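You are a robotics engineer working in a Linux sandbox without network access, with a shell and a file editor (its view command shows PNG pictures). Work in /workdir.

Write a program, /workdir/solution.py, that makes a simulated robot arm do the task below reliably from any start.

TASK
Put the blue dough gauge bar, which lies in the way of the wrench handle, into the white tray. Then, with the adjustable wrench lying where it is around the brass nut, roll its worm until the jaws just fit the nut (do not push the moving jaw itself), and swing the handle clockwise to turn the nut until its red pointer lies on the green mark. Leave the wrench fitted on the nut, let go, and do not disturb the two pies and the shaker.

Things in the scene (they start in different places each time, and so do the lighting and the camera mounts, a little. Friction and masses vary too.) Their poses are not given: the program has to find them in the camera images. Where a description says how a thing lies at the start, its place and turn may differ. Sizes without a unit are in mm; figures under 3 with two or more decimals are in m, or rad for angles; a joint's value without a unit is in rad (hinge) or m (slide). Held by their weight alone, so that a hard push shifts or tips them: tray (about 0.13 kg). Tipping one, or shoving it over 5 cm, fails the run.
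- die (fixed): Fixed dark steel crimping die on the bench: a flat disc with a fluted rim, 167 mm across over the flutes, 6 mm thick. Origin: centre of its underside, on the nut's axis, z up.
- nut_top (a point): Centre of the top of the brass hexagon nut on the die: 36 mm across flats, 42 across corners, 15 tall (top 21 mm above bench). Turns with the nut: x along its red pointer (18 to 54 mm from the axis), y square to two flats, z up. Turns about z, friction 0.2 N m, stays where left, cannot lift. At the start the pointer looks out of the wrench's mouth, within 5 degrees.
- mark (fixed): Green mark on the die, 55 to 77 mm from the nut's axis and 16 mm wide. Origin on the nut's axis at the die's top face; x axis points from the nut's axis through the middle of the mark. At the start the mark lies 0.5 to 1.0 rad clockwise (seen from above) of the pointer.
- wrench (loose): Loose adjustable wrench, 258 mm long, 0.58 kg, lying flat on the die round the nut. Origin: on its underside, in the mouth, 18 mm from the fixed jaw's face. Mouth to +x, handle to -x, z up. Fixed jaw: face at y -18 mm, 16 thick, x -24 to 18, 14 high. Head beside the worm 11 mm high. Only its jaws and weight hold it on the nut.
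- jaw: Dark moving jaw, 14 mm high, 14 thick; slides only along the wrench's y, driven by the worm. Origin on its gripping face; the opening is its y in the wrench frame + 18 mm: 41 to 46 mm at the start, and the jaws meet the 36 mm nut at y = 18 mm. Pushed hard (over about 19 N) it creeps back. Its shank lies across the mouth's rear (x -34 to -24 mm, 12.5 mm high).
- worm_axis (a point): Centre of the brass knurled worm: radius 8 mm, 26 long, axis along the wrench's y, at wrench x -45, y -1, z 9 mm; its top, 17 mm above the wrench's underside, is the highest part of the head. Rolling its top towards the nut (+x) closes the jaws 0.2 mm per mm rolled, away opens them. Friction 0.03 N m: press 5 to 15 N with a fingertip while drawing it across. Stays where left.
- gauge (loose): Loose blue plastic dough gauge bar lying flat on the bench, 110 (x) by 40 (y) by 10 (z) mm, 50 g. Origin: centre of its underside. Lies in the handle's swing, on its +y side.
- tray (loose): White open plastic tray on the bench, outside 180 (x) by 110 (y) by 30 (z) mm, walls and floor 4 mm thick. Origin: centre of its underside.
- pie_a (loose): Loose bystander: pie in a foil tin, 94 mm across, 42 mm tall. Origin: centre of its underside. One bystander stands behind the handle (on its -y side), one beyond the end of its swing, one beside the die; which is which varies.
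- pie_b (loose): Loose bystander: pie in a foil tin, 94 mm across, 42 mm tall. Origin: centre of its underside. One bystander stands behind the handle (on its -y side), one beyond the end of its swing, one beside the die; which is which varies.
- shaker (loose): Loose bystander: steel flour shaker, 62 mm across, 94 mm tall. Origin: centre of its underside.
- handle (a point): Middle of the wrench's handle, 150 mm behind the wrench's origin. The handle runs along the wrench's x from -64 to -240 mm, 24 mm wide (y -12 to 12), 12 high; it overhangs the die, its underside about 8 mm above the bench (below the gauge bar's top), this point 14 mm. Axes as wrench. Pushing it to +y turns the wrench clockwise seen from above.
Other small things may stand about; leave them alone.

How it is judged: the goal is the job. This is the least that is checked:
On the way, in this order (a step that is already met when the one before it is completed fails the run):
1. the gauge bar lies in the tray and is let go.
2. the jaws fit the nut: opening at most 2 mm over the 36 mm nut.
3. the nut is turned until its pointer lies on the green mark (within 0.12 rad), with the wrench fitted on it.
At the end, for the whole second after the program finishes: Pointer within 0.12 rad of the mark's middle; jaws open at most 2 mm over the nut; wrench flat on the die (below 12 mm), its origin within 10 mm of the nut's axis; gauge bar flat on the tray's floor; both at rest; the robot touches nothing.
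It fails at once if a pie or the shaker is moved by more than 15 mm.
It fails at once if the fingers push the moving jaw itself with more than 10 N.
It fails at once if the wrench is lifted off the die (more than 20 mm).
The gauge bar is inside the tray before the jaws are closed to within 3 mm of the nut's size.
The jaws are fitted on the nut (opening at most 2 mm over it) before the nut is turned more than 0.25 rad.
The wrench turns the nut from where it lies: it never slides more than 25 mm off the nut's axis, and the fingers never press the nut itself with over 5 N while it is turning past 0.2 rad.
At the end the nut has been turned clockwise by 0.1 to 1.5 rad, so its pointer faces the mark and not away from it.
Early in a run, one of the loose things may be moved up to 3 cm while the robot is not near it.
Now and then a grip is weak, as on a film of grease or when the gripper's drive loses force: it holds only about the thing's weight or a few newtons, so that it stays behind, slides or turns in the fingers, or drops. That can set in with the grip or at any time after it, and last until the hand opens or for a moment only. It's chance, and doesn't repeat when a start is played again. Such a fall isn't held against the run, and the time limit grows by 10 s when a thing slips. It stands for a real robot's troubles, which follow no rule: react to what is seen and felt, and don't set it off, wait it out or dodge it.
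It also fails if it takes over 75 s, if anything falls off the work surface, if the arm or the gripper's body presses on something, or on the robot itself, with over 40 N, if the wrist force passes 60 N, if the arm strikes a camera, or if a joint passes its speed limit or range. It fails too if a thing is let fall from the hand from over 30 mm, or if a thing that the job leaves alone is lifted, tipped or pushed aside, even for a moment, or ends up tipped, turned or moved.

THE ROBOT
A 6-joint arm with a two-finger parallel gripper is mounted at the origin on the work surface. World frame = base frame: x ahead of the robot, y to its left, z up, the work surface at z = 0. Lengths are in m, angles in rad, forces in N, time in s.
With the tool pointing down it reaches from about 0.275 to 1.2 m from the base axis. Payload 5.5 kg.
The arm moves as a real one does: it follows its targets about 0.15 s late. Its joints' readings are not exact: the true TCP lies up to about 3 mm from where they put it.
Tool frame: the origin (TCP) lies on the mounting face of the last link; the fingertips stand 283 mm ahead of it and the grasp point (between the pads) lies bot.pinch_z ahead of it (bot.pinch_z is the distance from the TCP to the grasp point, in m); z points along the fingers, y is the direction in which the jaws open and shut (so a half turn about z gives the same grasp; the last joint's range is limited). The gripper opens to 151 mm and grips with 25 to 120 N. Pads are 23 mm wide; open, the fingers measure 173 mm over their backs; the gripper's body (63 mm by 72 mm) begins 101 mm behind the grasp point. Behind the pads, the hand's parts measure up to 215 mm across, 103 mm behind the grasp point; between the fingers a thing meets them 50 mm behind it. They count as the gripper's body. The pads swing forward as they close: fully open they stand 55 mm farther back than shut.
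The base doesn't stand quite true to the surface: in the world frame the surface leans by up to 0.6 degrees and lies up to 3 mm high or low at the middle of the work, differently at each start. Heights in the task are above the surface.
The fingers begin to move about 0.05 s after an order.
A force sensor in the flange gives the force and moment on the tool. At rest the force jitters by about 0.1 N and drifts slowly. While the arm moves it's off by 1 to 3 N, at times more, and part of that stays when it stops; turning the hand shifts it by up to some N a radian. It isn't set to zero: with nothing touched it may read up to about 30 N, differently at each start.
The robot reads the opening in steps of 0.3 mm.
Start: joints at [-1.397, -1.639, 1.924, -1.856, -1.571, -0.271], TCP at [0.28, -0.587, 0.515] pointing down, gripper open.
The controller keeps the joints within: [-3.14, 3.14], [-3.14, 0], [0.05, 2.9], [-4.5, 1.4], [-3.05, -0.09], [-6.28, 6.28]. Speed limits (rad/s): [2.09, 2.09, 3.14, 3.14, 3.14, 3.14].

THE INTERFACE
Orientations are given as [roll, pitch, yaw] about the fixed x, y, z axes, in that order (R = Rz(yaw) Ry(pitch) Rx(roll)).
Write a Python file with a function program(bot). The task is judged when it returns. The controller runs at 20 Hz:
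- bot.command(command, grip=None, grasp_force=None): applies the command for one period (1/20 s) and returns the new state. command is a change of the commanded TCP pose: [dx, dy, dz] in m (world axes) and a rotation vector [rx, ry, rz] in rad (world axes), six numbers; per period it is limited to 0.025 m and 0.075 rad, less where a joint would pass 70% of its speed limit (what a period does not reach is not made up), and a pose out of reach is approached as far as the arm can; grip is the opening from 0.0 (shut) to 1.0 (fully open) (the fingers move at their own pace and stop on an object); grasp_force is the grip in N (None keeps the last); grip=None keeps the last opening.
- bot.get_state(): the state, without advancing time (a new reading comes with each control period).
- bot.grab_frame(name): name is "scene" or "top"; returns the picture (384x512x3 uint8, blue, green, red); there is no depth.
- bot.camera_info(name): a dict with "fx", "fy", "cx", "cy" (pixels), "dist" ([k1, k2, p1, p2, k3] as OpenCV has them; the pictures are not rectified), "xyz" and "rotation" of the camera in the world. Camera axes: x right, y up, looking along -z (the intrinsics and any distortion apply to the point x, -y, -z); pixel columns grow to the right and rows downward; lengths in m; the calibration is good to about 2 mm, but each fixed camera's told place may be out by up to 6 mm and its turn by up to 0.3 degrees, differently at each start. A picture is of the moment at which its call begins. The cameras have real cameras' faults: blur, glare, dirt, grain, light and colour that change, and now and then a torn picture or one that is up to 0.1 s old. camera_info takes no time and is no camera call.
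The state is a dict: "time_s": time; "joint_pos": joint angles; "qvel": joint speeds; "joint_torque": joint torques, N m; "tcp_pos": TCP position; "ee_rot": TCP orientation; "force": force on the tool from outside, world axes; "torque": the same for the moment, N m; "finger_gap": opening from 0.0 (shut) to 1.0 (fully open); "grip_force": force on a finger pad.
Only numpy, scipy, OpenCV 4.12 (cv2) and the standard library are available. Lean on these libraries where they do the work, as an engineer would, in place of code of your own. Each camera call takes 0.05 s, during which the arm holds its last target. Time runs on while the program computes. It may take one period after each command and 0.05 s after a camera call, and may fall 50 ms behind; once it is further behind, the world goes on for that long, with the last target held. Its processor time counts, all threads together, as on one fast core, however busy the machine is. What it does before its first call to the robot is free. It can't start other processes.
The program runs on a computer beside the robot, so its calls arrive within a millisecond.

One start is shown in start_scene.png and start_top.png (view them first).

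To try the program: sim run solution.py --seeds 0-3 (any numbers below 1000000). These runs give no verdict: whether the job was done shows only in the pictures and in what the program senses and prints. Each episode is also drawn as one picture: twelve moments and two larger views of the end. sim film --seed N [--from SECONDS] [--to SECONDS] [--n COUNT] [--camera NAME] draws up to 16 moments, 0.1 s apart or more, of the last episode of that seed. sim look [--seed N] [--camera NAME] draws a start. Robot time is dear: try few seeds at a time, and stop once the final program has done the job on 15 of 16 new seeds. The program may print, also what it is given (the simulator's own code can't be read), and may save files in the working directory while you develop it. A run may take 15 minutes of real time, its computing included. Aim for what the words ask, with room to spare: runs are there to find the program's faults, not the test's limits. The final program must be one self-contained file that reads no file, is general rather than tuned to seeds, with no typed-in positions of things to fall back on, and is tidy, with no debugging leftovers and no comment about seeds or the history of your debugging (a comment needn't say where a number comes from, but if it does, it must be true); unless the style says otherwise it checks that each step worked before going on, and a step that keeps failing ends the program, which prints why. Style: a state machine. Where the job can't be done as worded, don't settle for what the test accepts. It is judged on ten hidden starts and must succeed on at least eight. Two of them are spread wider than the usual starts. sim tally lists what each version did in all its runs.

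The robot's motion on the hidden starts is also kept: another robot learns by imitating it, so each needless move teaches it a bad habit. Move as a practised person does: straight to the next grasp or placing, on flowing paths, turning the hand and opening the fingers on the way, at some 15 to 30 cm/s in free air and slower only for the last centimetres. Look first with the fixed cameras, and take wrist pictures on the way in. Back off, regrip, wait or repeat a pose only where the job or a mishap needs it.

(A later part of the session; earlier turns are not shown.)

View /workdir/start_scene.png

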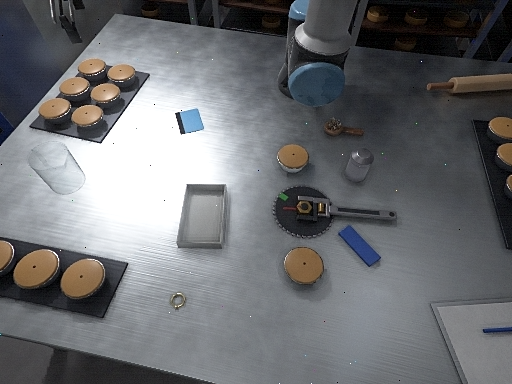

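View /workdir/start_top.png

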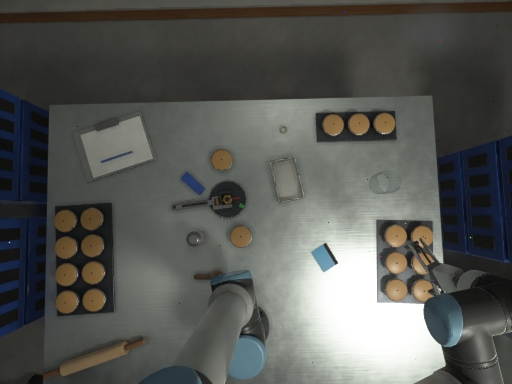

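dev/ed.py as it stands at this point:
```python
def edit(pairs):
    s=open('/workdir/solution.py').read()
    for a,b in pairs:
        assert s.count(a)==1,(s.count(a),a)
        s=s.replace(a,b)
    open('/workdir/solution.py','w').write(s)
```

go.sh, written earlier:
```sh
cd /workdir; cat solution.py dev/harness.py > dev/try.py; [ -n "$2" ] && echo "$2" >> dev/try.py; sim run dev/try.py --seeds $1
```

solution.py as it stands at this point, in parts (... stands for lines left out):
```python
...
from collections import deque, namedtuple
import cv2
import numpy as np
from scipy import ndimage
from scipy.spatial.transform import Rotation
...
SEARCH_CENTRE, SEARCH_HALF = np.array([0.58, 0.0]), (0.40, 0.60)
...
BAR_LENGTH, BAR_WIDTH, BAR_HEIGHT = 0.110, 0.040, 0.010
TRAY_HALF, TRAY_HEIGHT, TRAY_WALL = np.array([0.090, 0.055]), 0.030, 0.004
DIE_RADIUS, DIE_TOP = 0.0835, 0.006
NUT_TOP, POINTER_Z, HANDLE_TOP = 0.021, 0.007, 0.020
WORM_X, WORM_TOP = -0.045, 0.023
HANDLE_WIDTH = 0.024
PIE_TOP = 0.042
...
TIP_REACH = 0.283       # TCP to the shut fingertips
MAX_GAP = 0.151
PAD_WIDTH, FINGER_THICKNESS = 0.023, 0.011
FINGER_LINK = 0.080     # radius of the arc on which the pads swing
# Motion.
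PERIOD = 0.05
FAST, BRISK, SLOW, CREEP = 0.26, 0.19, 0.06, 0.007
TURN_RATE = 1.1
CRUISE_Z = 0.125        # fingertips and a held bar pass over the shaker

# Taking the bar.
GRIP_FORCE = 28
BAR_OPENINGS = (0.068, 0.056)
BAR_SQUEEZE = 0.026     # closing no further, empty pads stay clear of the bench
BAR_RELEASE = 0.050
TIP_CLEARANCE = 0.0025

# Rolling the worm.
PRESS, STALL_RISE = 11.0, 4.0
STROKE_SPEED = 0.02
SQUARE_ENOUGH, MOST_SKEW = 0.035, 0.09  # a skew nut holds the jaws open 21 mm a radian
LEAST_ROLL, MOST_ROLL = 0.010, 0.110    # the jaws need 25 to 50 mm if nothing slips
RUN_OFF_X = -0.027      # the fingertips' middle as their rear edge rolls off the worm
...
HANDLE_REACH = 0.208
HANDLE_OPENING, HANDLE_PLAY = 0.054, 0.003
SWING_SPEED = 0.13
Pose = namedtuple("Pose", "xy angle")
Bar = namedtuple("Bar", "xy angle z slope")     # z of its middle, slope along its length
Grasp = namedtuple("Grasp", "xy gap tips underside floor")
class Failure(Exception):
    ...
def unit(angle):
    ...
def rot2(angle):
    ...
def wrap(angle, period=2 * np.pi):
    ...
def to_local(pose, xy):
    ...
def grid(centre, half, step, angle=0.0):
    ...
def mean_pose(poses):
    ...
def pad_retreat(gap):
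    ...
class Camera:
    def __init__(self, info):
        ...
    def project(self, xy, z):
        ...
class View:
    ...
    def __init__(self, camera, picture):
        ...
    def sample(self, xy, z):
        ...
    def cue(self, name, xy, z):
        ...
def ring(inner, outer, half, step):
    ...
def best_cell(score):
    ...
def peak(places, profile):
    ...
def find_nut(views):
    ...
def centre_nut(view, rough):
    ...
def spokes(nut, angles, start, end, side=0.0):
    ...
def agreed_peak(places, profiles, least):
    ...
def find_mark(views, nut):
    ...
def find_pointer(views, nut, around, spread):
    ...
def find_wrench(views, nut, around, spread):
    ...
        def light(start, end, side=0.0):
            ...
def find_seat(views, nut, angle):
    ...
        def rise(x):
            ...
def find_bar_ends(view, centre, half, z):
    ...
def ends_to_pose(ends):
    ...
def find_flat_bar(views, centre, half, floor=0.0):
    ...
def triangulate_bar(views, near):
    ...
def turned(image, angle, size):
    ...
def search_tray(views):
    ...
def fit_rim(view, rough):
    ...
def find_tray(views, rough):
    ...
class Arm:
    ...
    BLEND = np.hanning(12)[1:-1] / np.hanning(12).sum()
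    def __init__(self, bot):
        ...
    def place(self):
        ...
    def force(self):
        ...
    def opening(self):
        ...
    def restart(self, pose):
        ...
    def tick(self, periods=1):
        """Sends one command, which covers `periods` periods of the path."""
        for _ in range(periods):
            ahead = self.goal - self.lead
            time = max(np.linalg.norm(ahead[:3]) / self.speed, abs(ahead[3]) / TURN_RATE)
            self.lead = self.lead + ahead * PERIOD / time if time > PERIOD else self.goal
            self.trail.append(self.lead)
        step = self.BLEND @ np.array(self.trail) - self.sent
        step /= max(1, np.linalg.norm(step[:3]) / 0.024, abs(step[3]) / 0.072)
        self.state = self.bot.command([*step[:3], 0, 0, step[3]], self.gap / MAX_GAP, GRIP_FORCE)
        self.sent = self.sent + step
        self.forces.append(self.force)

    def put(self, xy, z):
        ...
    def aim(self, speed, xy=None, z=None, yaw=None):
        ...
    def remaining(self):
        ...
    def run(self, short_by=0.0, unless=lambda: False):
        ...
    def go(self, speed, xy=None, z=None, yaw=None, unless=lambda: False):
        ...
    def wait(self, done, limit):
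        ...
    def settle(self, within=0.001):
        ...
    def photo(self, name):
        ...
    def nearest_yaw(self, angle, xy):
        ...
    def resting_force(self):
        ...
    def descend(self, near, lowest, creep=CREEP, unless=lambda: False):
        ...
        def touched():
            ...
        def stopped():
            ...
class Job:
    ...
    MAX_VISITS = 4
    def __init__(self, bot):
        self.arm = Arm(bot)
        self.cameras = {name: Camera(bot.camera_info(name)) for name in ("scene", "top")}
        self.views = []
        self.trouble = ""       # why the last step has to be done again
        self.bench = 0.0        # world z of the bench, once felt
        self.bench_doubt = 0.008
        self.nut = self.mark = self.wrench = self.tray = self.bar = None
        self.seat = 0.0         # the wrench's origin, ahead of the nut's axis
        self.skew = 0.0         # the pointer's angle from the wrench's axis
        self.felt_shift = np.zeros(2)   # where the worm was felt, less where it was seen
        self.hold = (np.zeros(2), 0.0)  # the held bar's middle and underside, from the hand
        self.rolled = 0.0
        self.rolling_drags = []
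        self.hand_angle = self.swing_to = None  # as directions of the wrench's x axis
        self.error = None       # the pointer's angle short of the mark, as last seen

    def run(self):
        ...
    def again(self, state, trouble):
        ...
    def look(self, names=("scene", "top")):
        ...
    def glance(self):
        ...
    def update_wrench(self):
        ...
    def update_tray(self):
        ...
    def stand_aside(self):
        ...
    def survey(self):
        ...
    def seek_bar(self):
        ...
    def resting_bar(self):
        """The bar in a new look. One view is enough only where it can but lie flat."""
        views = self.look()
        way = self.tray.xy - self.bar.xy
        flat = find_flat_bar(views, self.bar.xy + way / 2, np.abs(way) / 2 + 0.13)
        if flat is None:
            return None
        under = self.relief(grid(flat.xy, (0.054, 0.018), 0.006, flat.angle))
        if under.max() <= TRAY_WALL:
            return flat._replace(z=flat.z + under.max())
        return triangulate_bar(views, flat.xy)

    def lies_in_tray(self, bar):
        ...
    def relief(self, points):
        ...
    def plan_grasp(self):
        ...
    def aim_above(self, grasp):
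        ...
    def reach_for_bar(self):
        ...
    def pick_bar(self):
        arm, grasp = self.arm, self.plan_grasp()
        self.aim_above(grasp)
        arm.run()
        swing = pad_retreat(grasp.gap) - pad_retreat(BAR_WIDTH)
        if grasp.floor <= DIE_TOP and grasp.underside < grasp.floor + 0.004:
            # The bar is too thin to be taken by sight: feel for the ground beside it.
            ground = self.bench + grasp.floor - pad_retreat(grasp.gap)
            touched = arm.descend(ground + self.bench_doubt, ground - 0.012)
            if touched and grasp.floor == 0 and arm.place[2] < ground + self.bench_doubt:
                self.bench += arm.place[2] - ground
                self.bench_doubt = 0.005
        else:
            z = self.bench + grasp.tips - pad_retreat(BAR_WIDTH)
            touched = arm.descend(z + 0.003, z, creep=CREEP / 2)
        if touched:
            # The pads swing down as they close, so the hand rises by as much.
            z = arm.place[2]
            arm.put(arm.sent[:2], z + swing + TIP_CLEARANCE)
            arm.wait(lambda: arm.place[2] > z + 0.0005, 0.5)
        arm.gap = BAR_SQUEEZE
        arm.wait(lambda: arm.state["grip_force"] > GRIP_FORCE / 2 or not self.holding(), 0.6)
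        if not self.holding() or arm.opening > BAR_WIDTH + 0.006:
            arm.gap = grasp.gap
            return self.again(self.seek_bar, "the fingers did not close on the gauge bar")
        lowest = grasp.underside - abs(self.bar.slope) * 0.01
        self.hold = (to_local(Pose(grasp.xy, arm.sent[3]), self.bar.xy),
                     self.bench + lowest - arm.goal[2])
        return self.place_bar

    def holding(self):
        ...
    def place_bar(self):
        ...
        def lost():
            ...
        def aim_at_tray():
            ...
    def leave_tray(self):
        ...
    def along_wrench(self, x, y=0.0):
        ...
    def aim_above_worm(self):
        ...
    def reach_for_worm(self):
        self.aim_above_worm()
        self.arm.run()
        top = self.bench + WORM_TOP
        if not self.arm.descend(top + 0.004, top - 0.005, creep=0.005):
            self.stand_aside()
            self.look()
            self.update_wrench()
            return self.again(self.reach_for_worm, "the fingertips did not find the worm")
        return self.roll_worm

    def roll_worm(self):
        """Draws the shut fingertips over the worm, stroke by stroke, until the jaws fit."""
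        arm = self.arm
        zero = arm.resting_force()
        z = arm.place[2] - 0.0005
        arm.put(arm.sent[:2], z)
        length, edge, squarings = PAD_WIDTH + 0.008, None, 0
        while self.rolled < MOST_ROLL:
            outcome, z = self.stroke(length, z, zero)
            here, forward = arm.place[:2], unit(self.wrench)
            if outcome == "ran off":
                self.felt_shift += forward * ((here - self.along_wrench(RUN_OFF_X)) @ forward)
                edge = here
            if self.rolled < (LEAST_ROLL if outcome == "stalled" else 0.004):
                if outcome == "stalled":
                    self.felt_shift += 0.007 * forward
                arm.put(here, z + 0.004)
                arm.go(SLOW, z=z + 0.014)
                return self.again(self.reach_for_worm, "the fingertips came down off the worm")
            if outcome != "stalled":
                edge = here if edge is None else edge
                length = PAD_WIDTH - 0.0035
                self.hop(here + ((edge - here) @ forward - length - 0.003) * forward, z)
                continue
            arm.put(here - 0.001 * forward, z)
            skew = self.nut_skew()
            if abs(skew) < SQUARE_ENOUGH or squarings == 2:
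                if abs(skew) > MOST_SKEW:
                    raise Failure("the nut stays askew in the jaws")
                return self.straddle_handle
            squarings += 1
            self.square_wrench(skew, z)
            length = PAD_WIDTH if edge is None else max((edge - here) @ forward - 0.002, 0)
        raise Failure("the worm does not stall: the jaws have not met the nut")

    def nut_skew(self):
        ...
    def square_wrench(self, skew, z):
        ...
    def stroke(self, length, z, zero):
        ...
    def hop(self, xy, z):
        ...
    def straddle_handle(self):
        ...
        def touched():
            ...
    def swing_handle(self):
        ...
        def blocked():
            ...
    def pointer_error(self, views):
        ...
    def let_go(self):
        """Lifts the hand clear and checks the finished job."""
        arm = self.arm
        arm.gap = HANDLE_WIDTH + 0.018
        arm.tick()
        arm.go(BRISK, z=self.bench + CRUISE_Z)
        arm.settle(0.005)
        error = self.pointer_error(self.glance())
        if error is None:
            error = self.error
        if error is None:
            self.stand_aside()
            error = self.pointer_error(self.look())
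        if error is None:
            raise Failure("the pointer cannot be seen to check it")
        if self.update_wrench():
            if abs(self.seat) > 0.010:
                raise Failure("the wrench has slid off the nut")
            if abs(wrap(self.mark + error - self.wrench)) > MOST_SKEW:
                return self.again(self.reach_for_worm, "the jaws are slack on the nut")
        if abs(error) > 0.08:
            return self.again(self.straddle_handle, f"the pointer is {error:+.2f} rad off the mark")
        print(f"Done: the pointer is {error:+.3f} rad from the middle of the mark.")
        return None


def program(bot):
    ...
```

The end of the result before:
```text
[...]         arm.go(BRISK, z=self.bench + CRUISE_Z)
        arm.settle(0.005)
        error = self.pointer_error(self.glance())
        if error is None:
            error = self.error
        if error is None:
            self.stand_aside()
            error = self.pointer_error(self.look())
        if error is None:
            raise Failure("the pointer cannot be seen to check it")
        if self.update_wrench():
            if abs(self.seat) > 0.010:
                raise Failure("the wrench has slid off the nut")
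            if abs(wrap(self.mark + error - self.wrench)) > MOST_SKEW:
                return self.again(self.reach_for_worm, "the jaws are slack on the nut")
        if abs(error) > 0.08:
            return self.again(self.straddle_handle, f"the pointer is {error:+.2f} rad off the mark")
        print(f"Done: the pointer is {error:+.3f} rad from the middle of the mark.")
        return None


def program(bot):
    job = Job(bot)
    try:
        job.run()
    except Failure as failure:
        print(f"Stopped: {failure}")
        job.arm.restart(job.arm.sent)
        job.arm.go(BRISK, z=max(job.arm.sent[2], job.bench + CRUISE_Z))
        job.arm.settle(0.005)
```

```bash
cd /workdir; python3 - <<'E'
import sys;sys.path.insert(0,'dev')
from ed import edit
edit([("GRIP_FORCE = 28","GRIP_FORCE = 25"),
("BAR_OPENINGS = (0.068, 0.056)","BAR_OPENINGS = (0.068, 0.058, 0.050)"),
("        self.bench_doubt = 0.008\n","        self.bench_doubt = 0.008    # how far off that may be\n"),
("self.bench_doubt = 0.005","self.bench_doubt = 0.0045"),
("descend(top + 0.004, top - 0.005, creep=0.005)","descend(top + self.bench_doubt, top - self.bench_doubt, creep=0.005)"),
('''                    raise Failure("the nut stays askew in the jaws")
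''','''                    raise Failure("the nut stays askew in the jaws")
                self.bench = arm.place[2] - WORM_TOP
'''),
('''        arm.tick()
        arm.go(BRISK, z=self.bench + CRUISE_Z)
''','''        arm.tick()
        arm.go(BRISK, z=self.bench + 0.08)
'''),
('''        lowest = grasp.underside - abs(self.bar.slope) * 0.01
''',''),("self.bench + lowest - arm.goal[2]","self.bench + grasp.underside - arm.goal[2]"),
('''One view is enough only where it can but lie flat.''','''One view is enough where nothing could prop it up.'''),
])
E
bash dev/go.sh 108-111 "_sv=Job.survey
def survey(self):
    r=_sv(self); e=[-.013,.015,-.009,.012][int(self.nut[0]*1e4)%4]; print('injected',e); self.felt_shift+=e*unit(self.wrench); return r
Job.survey=survey" | grep -v "drawn\|printed"
```

```text
seed 108: ran (28.32 s, 0.17 s of it while the program computed)
  peaks (forces smoothed over 0.04 s; joint_speed as a share of its limit): {'wrist_N': 23.66, 'joint_speed': 0.5}
    injected -0.013
    15.6 s: the fingertips came down off the worm
    Done: the pointer is +0.007 rad from the middle of the mark.
    survey@0.0 reach_for_bar@0.4 pick_bar@3.3 place_bar@5.7 leave_tray@10.4 reach_for_worm@12.5 roll_worm@14.9 reach_for_worm@15.6 roll_worm@18.1 skew=-0.010 straddle_handle@22.5 swing_handle@24.3 let_go@26.0
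    bench 1.3 shift [-0.1  0.2] rolled 64 drag 4.8 seat 2.7 wrench-mark 0.010 drift [ 0.1 -0.7 -1.8] 0.003
    run_484_-36
seed 109: ran (31.23 s, 0.08 s of it while the program computed)
  peaks (forces smoothed over 0.04 s; joint_speed as a share of its limit): {'wrist_N': 26.61, 'joint_speed': 0.48}
    injected -0.013
    6.4 s: the gauge bar slipped from the fingers
    18.7 s: the fingertips came down off the worm
    Done: the pointer is -0.025 rad from the middle of the mark.
    survey@0.0 reach_for_bar@0.3 pick_bar@3.2 place_bar@5.8 seek_bar@6.4 pick_bar@7.1 place_bar@9.4 leave_tray@13.7 reach_for_worm@15.9 roll_worm@18.1 reach_for_worm@18.7 roll_worm@20.8 skew=-0.013 straddle_handle@25.2 swing_handle@27.0 let_go@28.9
    bench 1.2 shift [ 0.  -0.1] rolled 62 drag 4.6 seat 3.3 wrench-mark -0.005 drift [ 0.1 -0.4 -1.8] 0.001
    run_514_-54
seed 110: ran (28.11 s, 0.06 s of it while the program computed)
  peaks (forces smoothed over 0.04 s; joint_speed as a share of its limit): {'wrist_N': 21.98, 'joint_speed': 0.42}
    injected 0.012
    Done: the pointer is +0.003 rad from the middle of the mark.
    survey@0.0 reach_for_bar@0.3 pick_bar@3.8 place_bar@6.4 leave_tray@11.7 reach_for_worm@14.2 roll_worm@16.4 skew=0.092 skew=0.011 straddle_handle@22.2 swing_handle@23.9 let_go@25.8
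    bench -0.3 shift [ 0.4 -1.3] rolled 58 drag 4.6 seat 3.9 wrench-mark -0.005 drift [ 0.1  0.  -1.8] 0.0
    run_536_98
seed 111: ran (27.02 s, 0.12 s of it while the program computed)
  peaks (forces smoothed over 0.04 s; joint_speed as a share of its limit): {'wrist_N': 21.45, 'joint_speed': 0.46}
    injected 0.012
    Done: the pointer is -0.013 rad from the middle of the mark.
    survey@0.0 reach_for_bar@0.3 pick_bar@3.5 place_bar@6.2 leave_tray@10.7 reach_for_worm@12.7 roll_worm@14.5 skew=0.044 skew=-0.004 straddle_handle@20.6 swing_handle@22.4 let_go@24.7
    bench 1.0 shift [ 0.5 -1.2] rolled 62 drag 4.9 seat 3.2 wrench-mark -0.006 drift [ 0.  -1.5 -1.8] 0.005
    run_533_7
4 run
```

```bash
cd /workdir; python3 - <<'E'
import sys;sys.path.insert(0,'dev')
from ed import edit
edit([('''        step /= max(1, np.linalg.norm(step[:3]) / 0.024, abs(step[3]) / 0.072)
''','''        # Keep within what the controller does in a period, since it drops the rest.
        x, y = self.sent[:2]
        base_turn = (x * step[1] - y * step[0]) / (x * x + y * y)
        step /= max(1, np.linalg.norm(step[:3]) / 0.024, abs(step[3]) / 0.072,
                    abs(base_turn) / 0.06, abs(base_turn - step[3]) / 0.095)
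''')])
E
python3 -m pyflakes solution.py 2>/dev/null; awk 'length>100' solution.py; sim run solution.py --seeds 1000-1007 | grep -v "printed"
```

```text
seed 1000: ran (24.77 s, 0.07 s of it while the program computed)
  peaks (forces smoothed over 0.04 s; joint_speed as a share of its limit): {'wrist_N': 17.28, 'joint_speed': 0.42}
    Done: the pointer is +0.008 rad from the middle of the mark.
seed 1001: ran (25.05 s)
  peaks (forces smoothed over 0.04 s; joint_speed as a share of its limit): {'wrist_N': 25.28, 'joint_speed': 0.47}
    Done: the pointer is -0.022 rad from the middle of the mark.
seed 1002: ran (22.77 s, 0.07 s of it while the program computed)
  peaks (forces smoothed over 0.04 s; joint_speed as a share of its limit): {'wrist_N': 23.56, 'joint_speed': 0.44}
    Done: the pointer is -0.012 rad from the middle of the mark.
seed 1003: ran (24.2 s)
  peaks (forces smoothed over 0.04 s; joint_speed as a share of its limit): {'wrist_N': 17.77, 'joint_speed': 0.44}
    Done: the pointer is +0.019 rad from the middle of the mark.
seed 1004: ran (25.17 s, 0.07 s of it while the program computed)
  peaks (forces smoothed over 0.04 s; joint_speed as a share of its limit): {'wrist_N': 20.39, 'joint_speed': 0.46}
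    Done: the pointer is -0.022 rad from the middle of the mark.
seed 1005: ran (27.52 s, 0.12 s of it while the program computed)
  peaks (forces smoothed over 0.04 s; joint_speed as a share of its limit): {'wrist_N': 16.92, 'joint_speed': 0.4}
    Done: the pointer is +0.009 rad from the middle of the mark.
seed 1006: ran (24.92 s, 0.07 s of it while the program computed)
  peaks (forces smoothed over 0.04 s; joint_speed as a share of its limit): {'wrist_N': 20.82, 'joint_speed': 0.47}
    Done: the pointer is +0.016 rad from the middle of the mark.
seed 1007: ran (26.04 s, 0.09 s of it while the program computed)
  peaks (forces smoothed over 0.04 s; joint_speed as a share of its limit): {'wrist_N': 19.59, 'joint_speed': 0.27}
    Done: the pointer is -0.023 rad from the middle of the mark.
seed 1000 drawn, picture: /workdir/pics/film_88_1000.png
seed 1001 drawn, picture: /workdir/pics/film_88_1001.png
seed 1002 drawn, picture: /workdir/pics/film_88_1002.png
seed 1003 drawn, picture: /workdir/pics/film_88_1003.png
seed 1004 drawn, picture: /workdir/pics/film_88_1004.png
seed 1005 drawn, picture: /workdir/pics/film_88_1005.png
seed 1006 drawn, picture: /workdir/pics/film_88_1006.png
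seed 1007 drawn, picture: /workdir/pics/film_88_1007.png
8 run
```

```bash
cd /workdir; sim run solution.py --seeds 1008-1015 | grep -v "printed\|drawn"; sim tally; python3 - <<'E'
import cv2,glob,numpy as np
for k,s0 in enumerate((1000,1008)):
    ims=[]
    for s in range(s0,s0+8):
        im=cv2.imread(glob.glob('pics/film_*_%d.png'%s)[0]);c=cv2.resize(im[790:1040,690:1110],None,fx=1.4,fy=1.4,interpolation=cv2.INTER_CUBIC);cv2.putText(c,str(s),(5,18),0,.6,(0,255,255));ims.append(c)
    ims.append(ims[0]*0)
    cv2.imwrite('pics/fin%d.png'%k,np.vstack([np.hstack(ims[i:i+3]) for i in(0,3,6)]))
E
```

View /workdir/pics/fin0.png

View /workdir/pics/fin1.png

```text
seed 1008: ran (24.72 s, 0.07 s of it while the program computed)
  peaks (forces smoothed over 0.04 s; joint_speed as a share of its limit): {'wrist_N': 18.36, 'joint_speed': 0.36}
    Done: the pointer is +0.003 rad from the middle of the mark.
seed 1009: ran (28.02 s, 0.07 s of it while the program computed)
  peaks (forces smoothed over 0.04 s; joint_speed as a share of its limit): {'wrist_N': 21.37, 'joint_speed': 0.49}
    Done: the pointer is +0.009 rad from the middle of the mark.
seed 1010: ran (25.12 s, 0.07 s of it while the program computed)
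  peaks (forces smoothed over 0.04 s; joint_speed as a share of its limit): {'wrist_N': 21.0, 'joint_speed': 0.4}
    Done: the pointer is +0.030 rad from the middle of the mark.
seed 1011: ran (24.55 s, 0.05 s of it while the program computed)
  peaks (forces smoothed over 0.04 s; joint_speed as a share of its limit): {'wrist_N': 23.87, 'joint_speed': 0.48}
    Done: the pointer is -0.023 rad from the middle of the mark.
seed 1012: ran (26.81 s, 0.06 s of it while the program computed)
  peaks (forces smoothed over 0.04 s; joint_speed as a share of its limit): {'wrist_N': 23.32, 'joint_speed': 0.37}
    Done: the pointer is -0.018 rad from the middle of the mark.
seed 1013: ran (25.27 s, 0.07 s of it while the program computed)
  peaks (forces smoothed over 0.04 s; joint_speed as a share of its limit): {'wrist_N': 21.18, 'joint_speed': 0.43}
    Done: the pointer is -0.003 rad from the middle of the mark.
seed 1014: ran (24.41 s, 0.06 s of it while the program computed)
  peaks (forces smoothed over 0.04 s; joint_speed as a share of its limit): {'wrist_N': 22.43, 'joint_speed': 0.43}
    Done: the pointer is -0.018 rad from the middle of the mark.
seed 1015: ran (23.77 s, 0.07 s of it while the program computed)
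  peaks (forces smoothed over 0.04 s; joint_speed as a share of its limit): {'wrist_N': 16.51, 'joint_speed': 0.5}
    Done: the pointer is +0.015 rad from the middle of the mark.
8 run
version 1, dev/probe.py: 12 runs, on seeds 0-11; peak wrist force 0 N, highest fall 0 mm, largest shift of a thing to be left alone 0 mm
version 2, dev/exp1.py: 1 runs, on seeds 3; peak wrist force 62 N, highest fall 4 mm, largest shift of a thing to be left alone 25 mm
version 3, dev/exp1.py: 1 runs, on seeds 3; peak wrist force 36 N, highest fall 0 mm, largest shift of a thing to be left alone 0 mm
version 4, dev/try.py: 4 runs, on seeds 0-3; peak wrist force 24 N, highest fall 0 mm, largest shift of a thing to be left alone 0 mm
version 5, dev/try.py: 4 runs, on seeds 4-7; peak wrist force 18 N, highest fall 99 mm, largest shift of a thing to be left alone 0 mm
version 6, dev/try.py: 4 runs, on seeds 8-11; peak wrist force 20 N, highest fall 86 mm, largest shift of a thing to be left alone 0 mm
version 7, dev/try.py: 2 runs, on seeds 8-9; peak wrist force 28 N, highest fall 0 mm, largest shift of a thing to be left alone 0 mm
version 8, dev/try.py: 8 runs, on seeds 100-107; peak wrist force 28 N, highest fall 0 mm, largest shift of a thing to be left alone 0 mm
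version 9, dev/probe.py: 40 runs, on seeds 200-239; peak wrist force 0 N, highest fall 0 mm, largest shift of a thing to be left alone 0 mm
version 10, dev/try.py: 4 runs, on seeds 108-111; peak wrist force 27 N, highest fall 8 mm, largest shift of a thing to be left alone 0 mm
version 11, solution.py as it stands: 16 runs, on seeds 1000-1015; peak wrist force 25 N, highest fall 0 mm, largest shift of a thing to be left alone 0 mm
```

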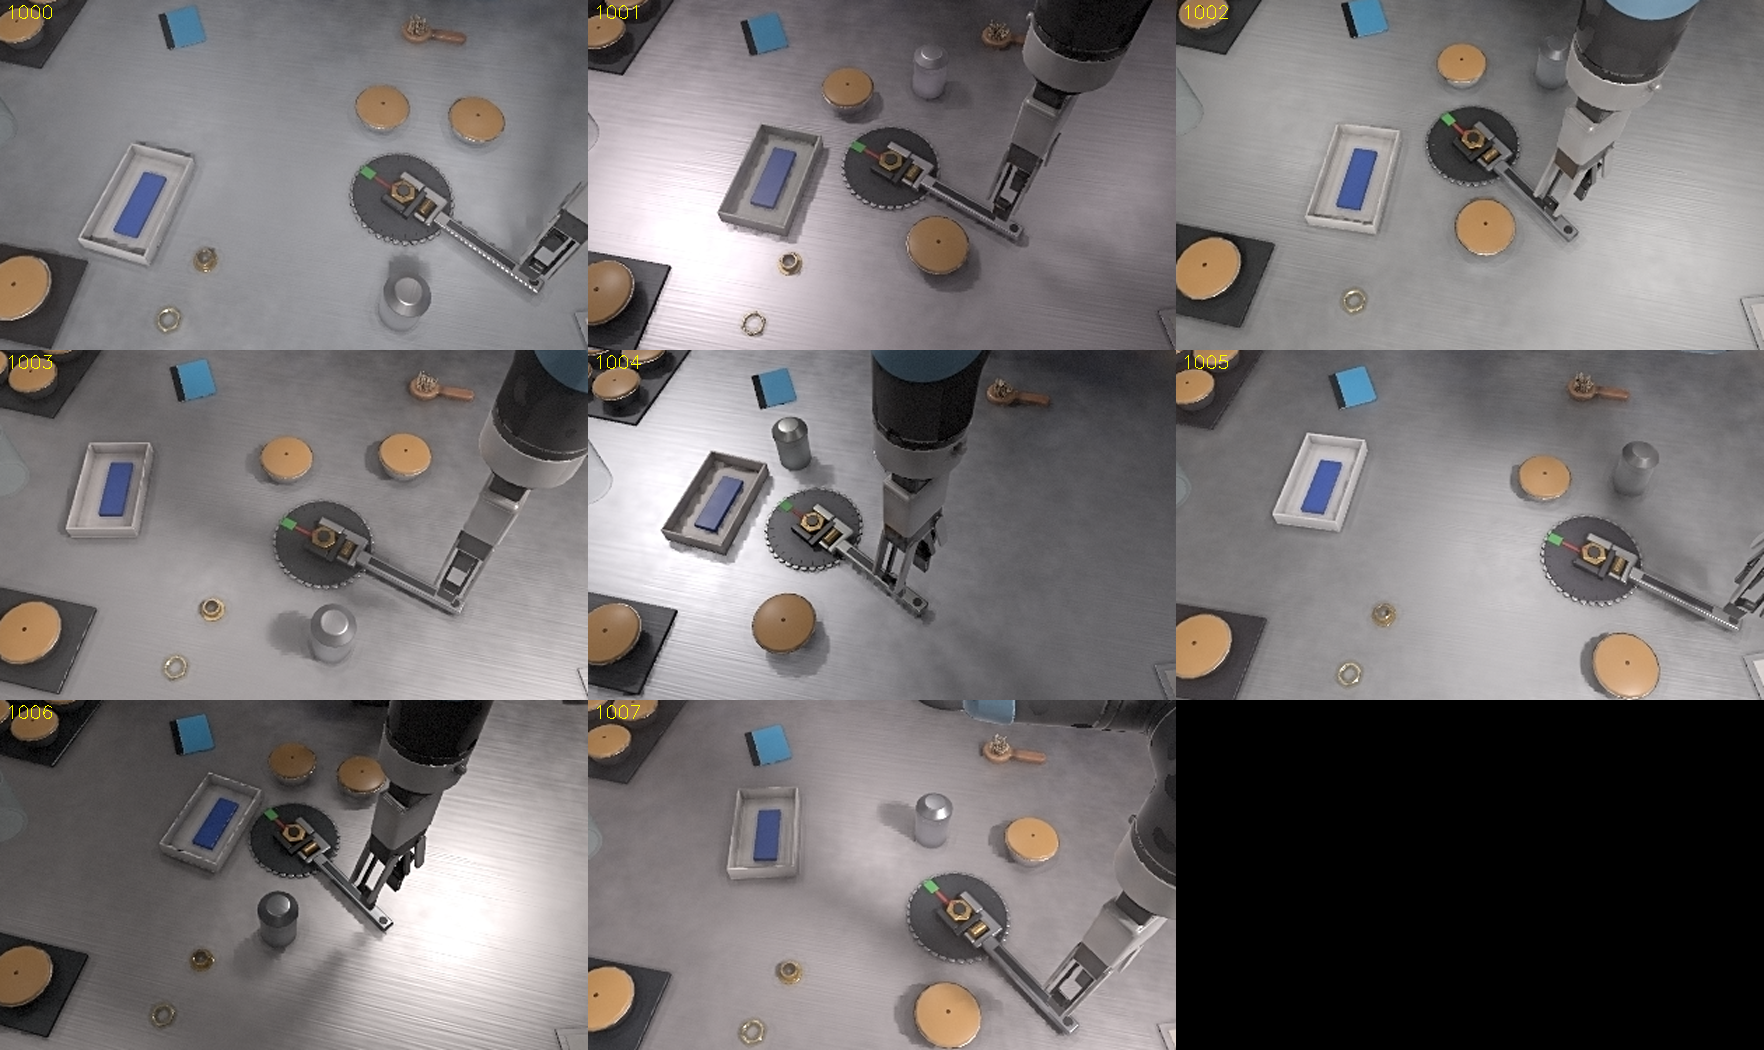

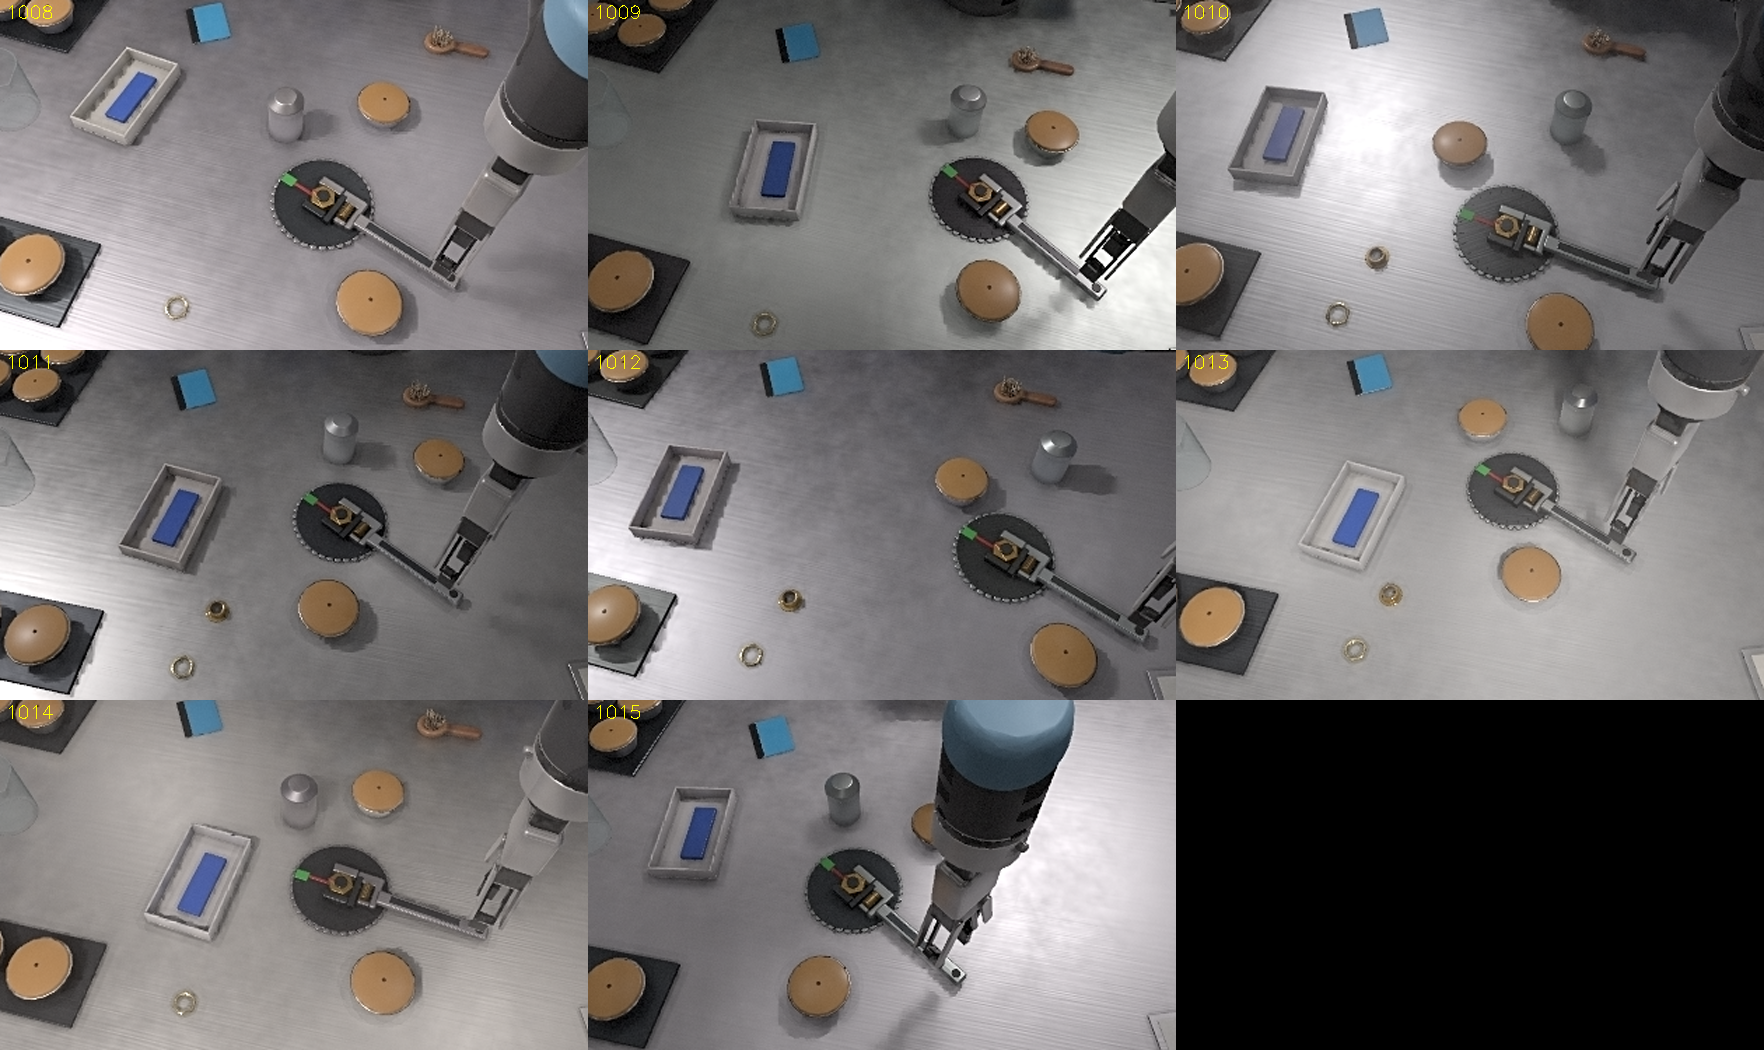

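```bash
cd /workdir; python3 - <<'E'
import re
s=open('solution.py').read()
names=set(re.findall(r'\b[A-Z][A-Z_]{3,}\b',s))|set(re.findall(r'def (\w+)',s))
print([n for n in names if len(re.findall(r'\b%s\b'%n,s))<2], len(s.splitlines()))
E
grep -n -i "seed\|open(\|pickle\|debug" solution.py; sed -n 1,62p solution.py
```

```text
['BORDER_REPLICATE', 'MORPH_TOPHAT', 'WARP_INVERSE_MAP', 'program'] 995
"""Clear the gauge bar into the tray, fit the wrench on the nut with its worm, turn the nut.

The two fixed cameras place things to within a few millimetres. Whatever needs more is
felt with the wrist sensor: the bench, the tray's floor, the worm, and the jaws meeting
the nut. `Job` is the state machine. Lengths are in m, angles in rad, forces in N.
"""
from collections import deque, namedtuple

import cv2
import numpy as np
from scipy import ndimage
from scipy.spatial.transform import Rotation

cv2.setNumThreads(1)

# The part of the bench that is searched: its centre and half size.
SEARCH_CENTRE, SEARCH_HALF = np.array([0.58, 0.0]), (0.40, 0.60)

# The things. Heights are above the bench, x is along the wrench from the nut's axis.
BAR_LENGTH, BAR_WIDTH, BAR_HEIGHT = 0.110, 0.040, 0.010
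TRAY_HALF, TRAY_HEIGHT, TRAY_WALL = np.array([0.090, 0.055]), 0.030, 0.004
DIE_RADIUS, DIE_TOP = 0.0835, 0.006
NUT_TOP, POINTER_Z, HANDLE_TOP = 0.021, 0.007, 0.020
WORM_X, WORM_TOP = -0.045, 0.023
HANDLE_WIDTH = 0.024
PIE_TOP = 0.042

# The hand.
TIP_REACH = 0.283       # TCP to the shut fingertips
MAX_GAP = 0.151
PAD_WIDTH, FINGER_THICKNESS = 0.023, 0.011
FINGER_LINK = 0.080     # radius of the arc on which the pads swing

# Motion.
PERIOD = 0.05
FAST, BRISK, SLOW, CREEP = 0.26, 0.19, 0.06, 0.007
TURN_RATE = 1.1
CRUISE_Z = 0.125        # fingertips and a held bar pass over the shaker

# Taking the bar.
GRIP_FORCE = 25
BAR_OPENINGS = (0.068, 0.058, 0.050)
BAR_SQUEEZE = 0.026     # closing no further, empty pads stay clear of the bench
BAR_RELEASE = 0.050
TIP_CLEARANCE = 0.0025

# Rolling the worm.
PRESS, STALL_RISE = 11.0, 4.0
STROKE_SPEED = 0.02
SQUARE_ENOUGH, MOST_SKEW = 0.035, 0.09  # a skew nut holds the jaws open 21 mm a radian
LEAST_ROLL, MOST_ROLL = 0.010, 0.110    # the jaws need 25 to 50 mm if nothing slips
RUN_OFF_X = -0.027      # the fingertips' middle as their rear edge rolls off the worm

# Swinging the handle.
HANDLE_REACH = 0.208
HANDLE_OPENING, HANDLE_PLAY = 0.054, 0.003
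SWING_SPEED = 0.13

Pose = namedtuple("Pose", "xy angle")
Bar = namedtuple("Bar", "xy angle z slope")     # z of its middle, slope along its length
Grasp = namedtuple("Grasp", "xy gap tips underside floor")
```

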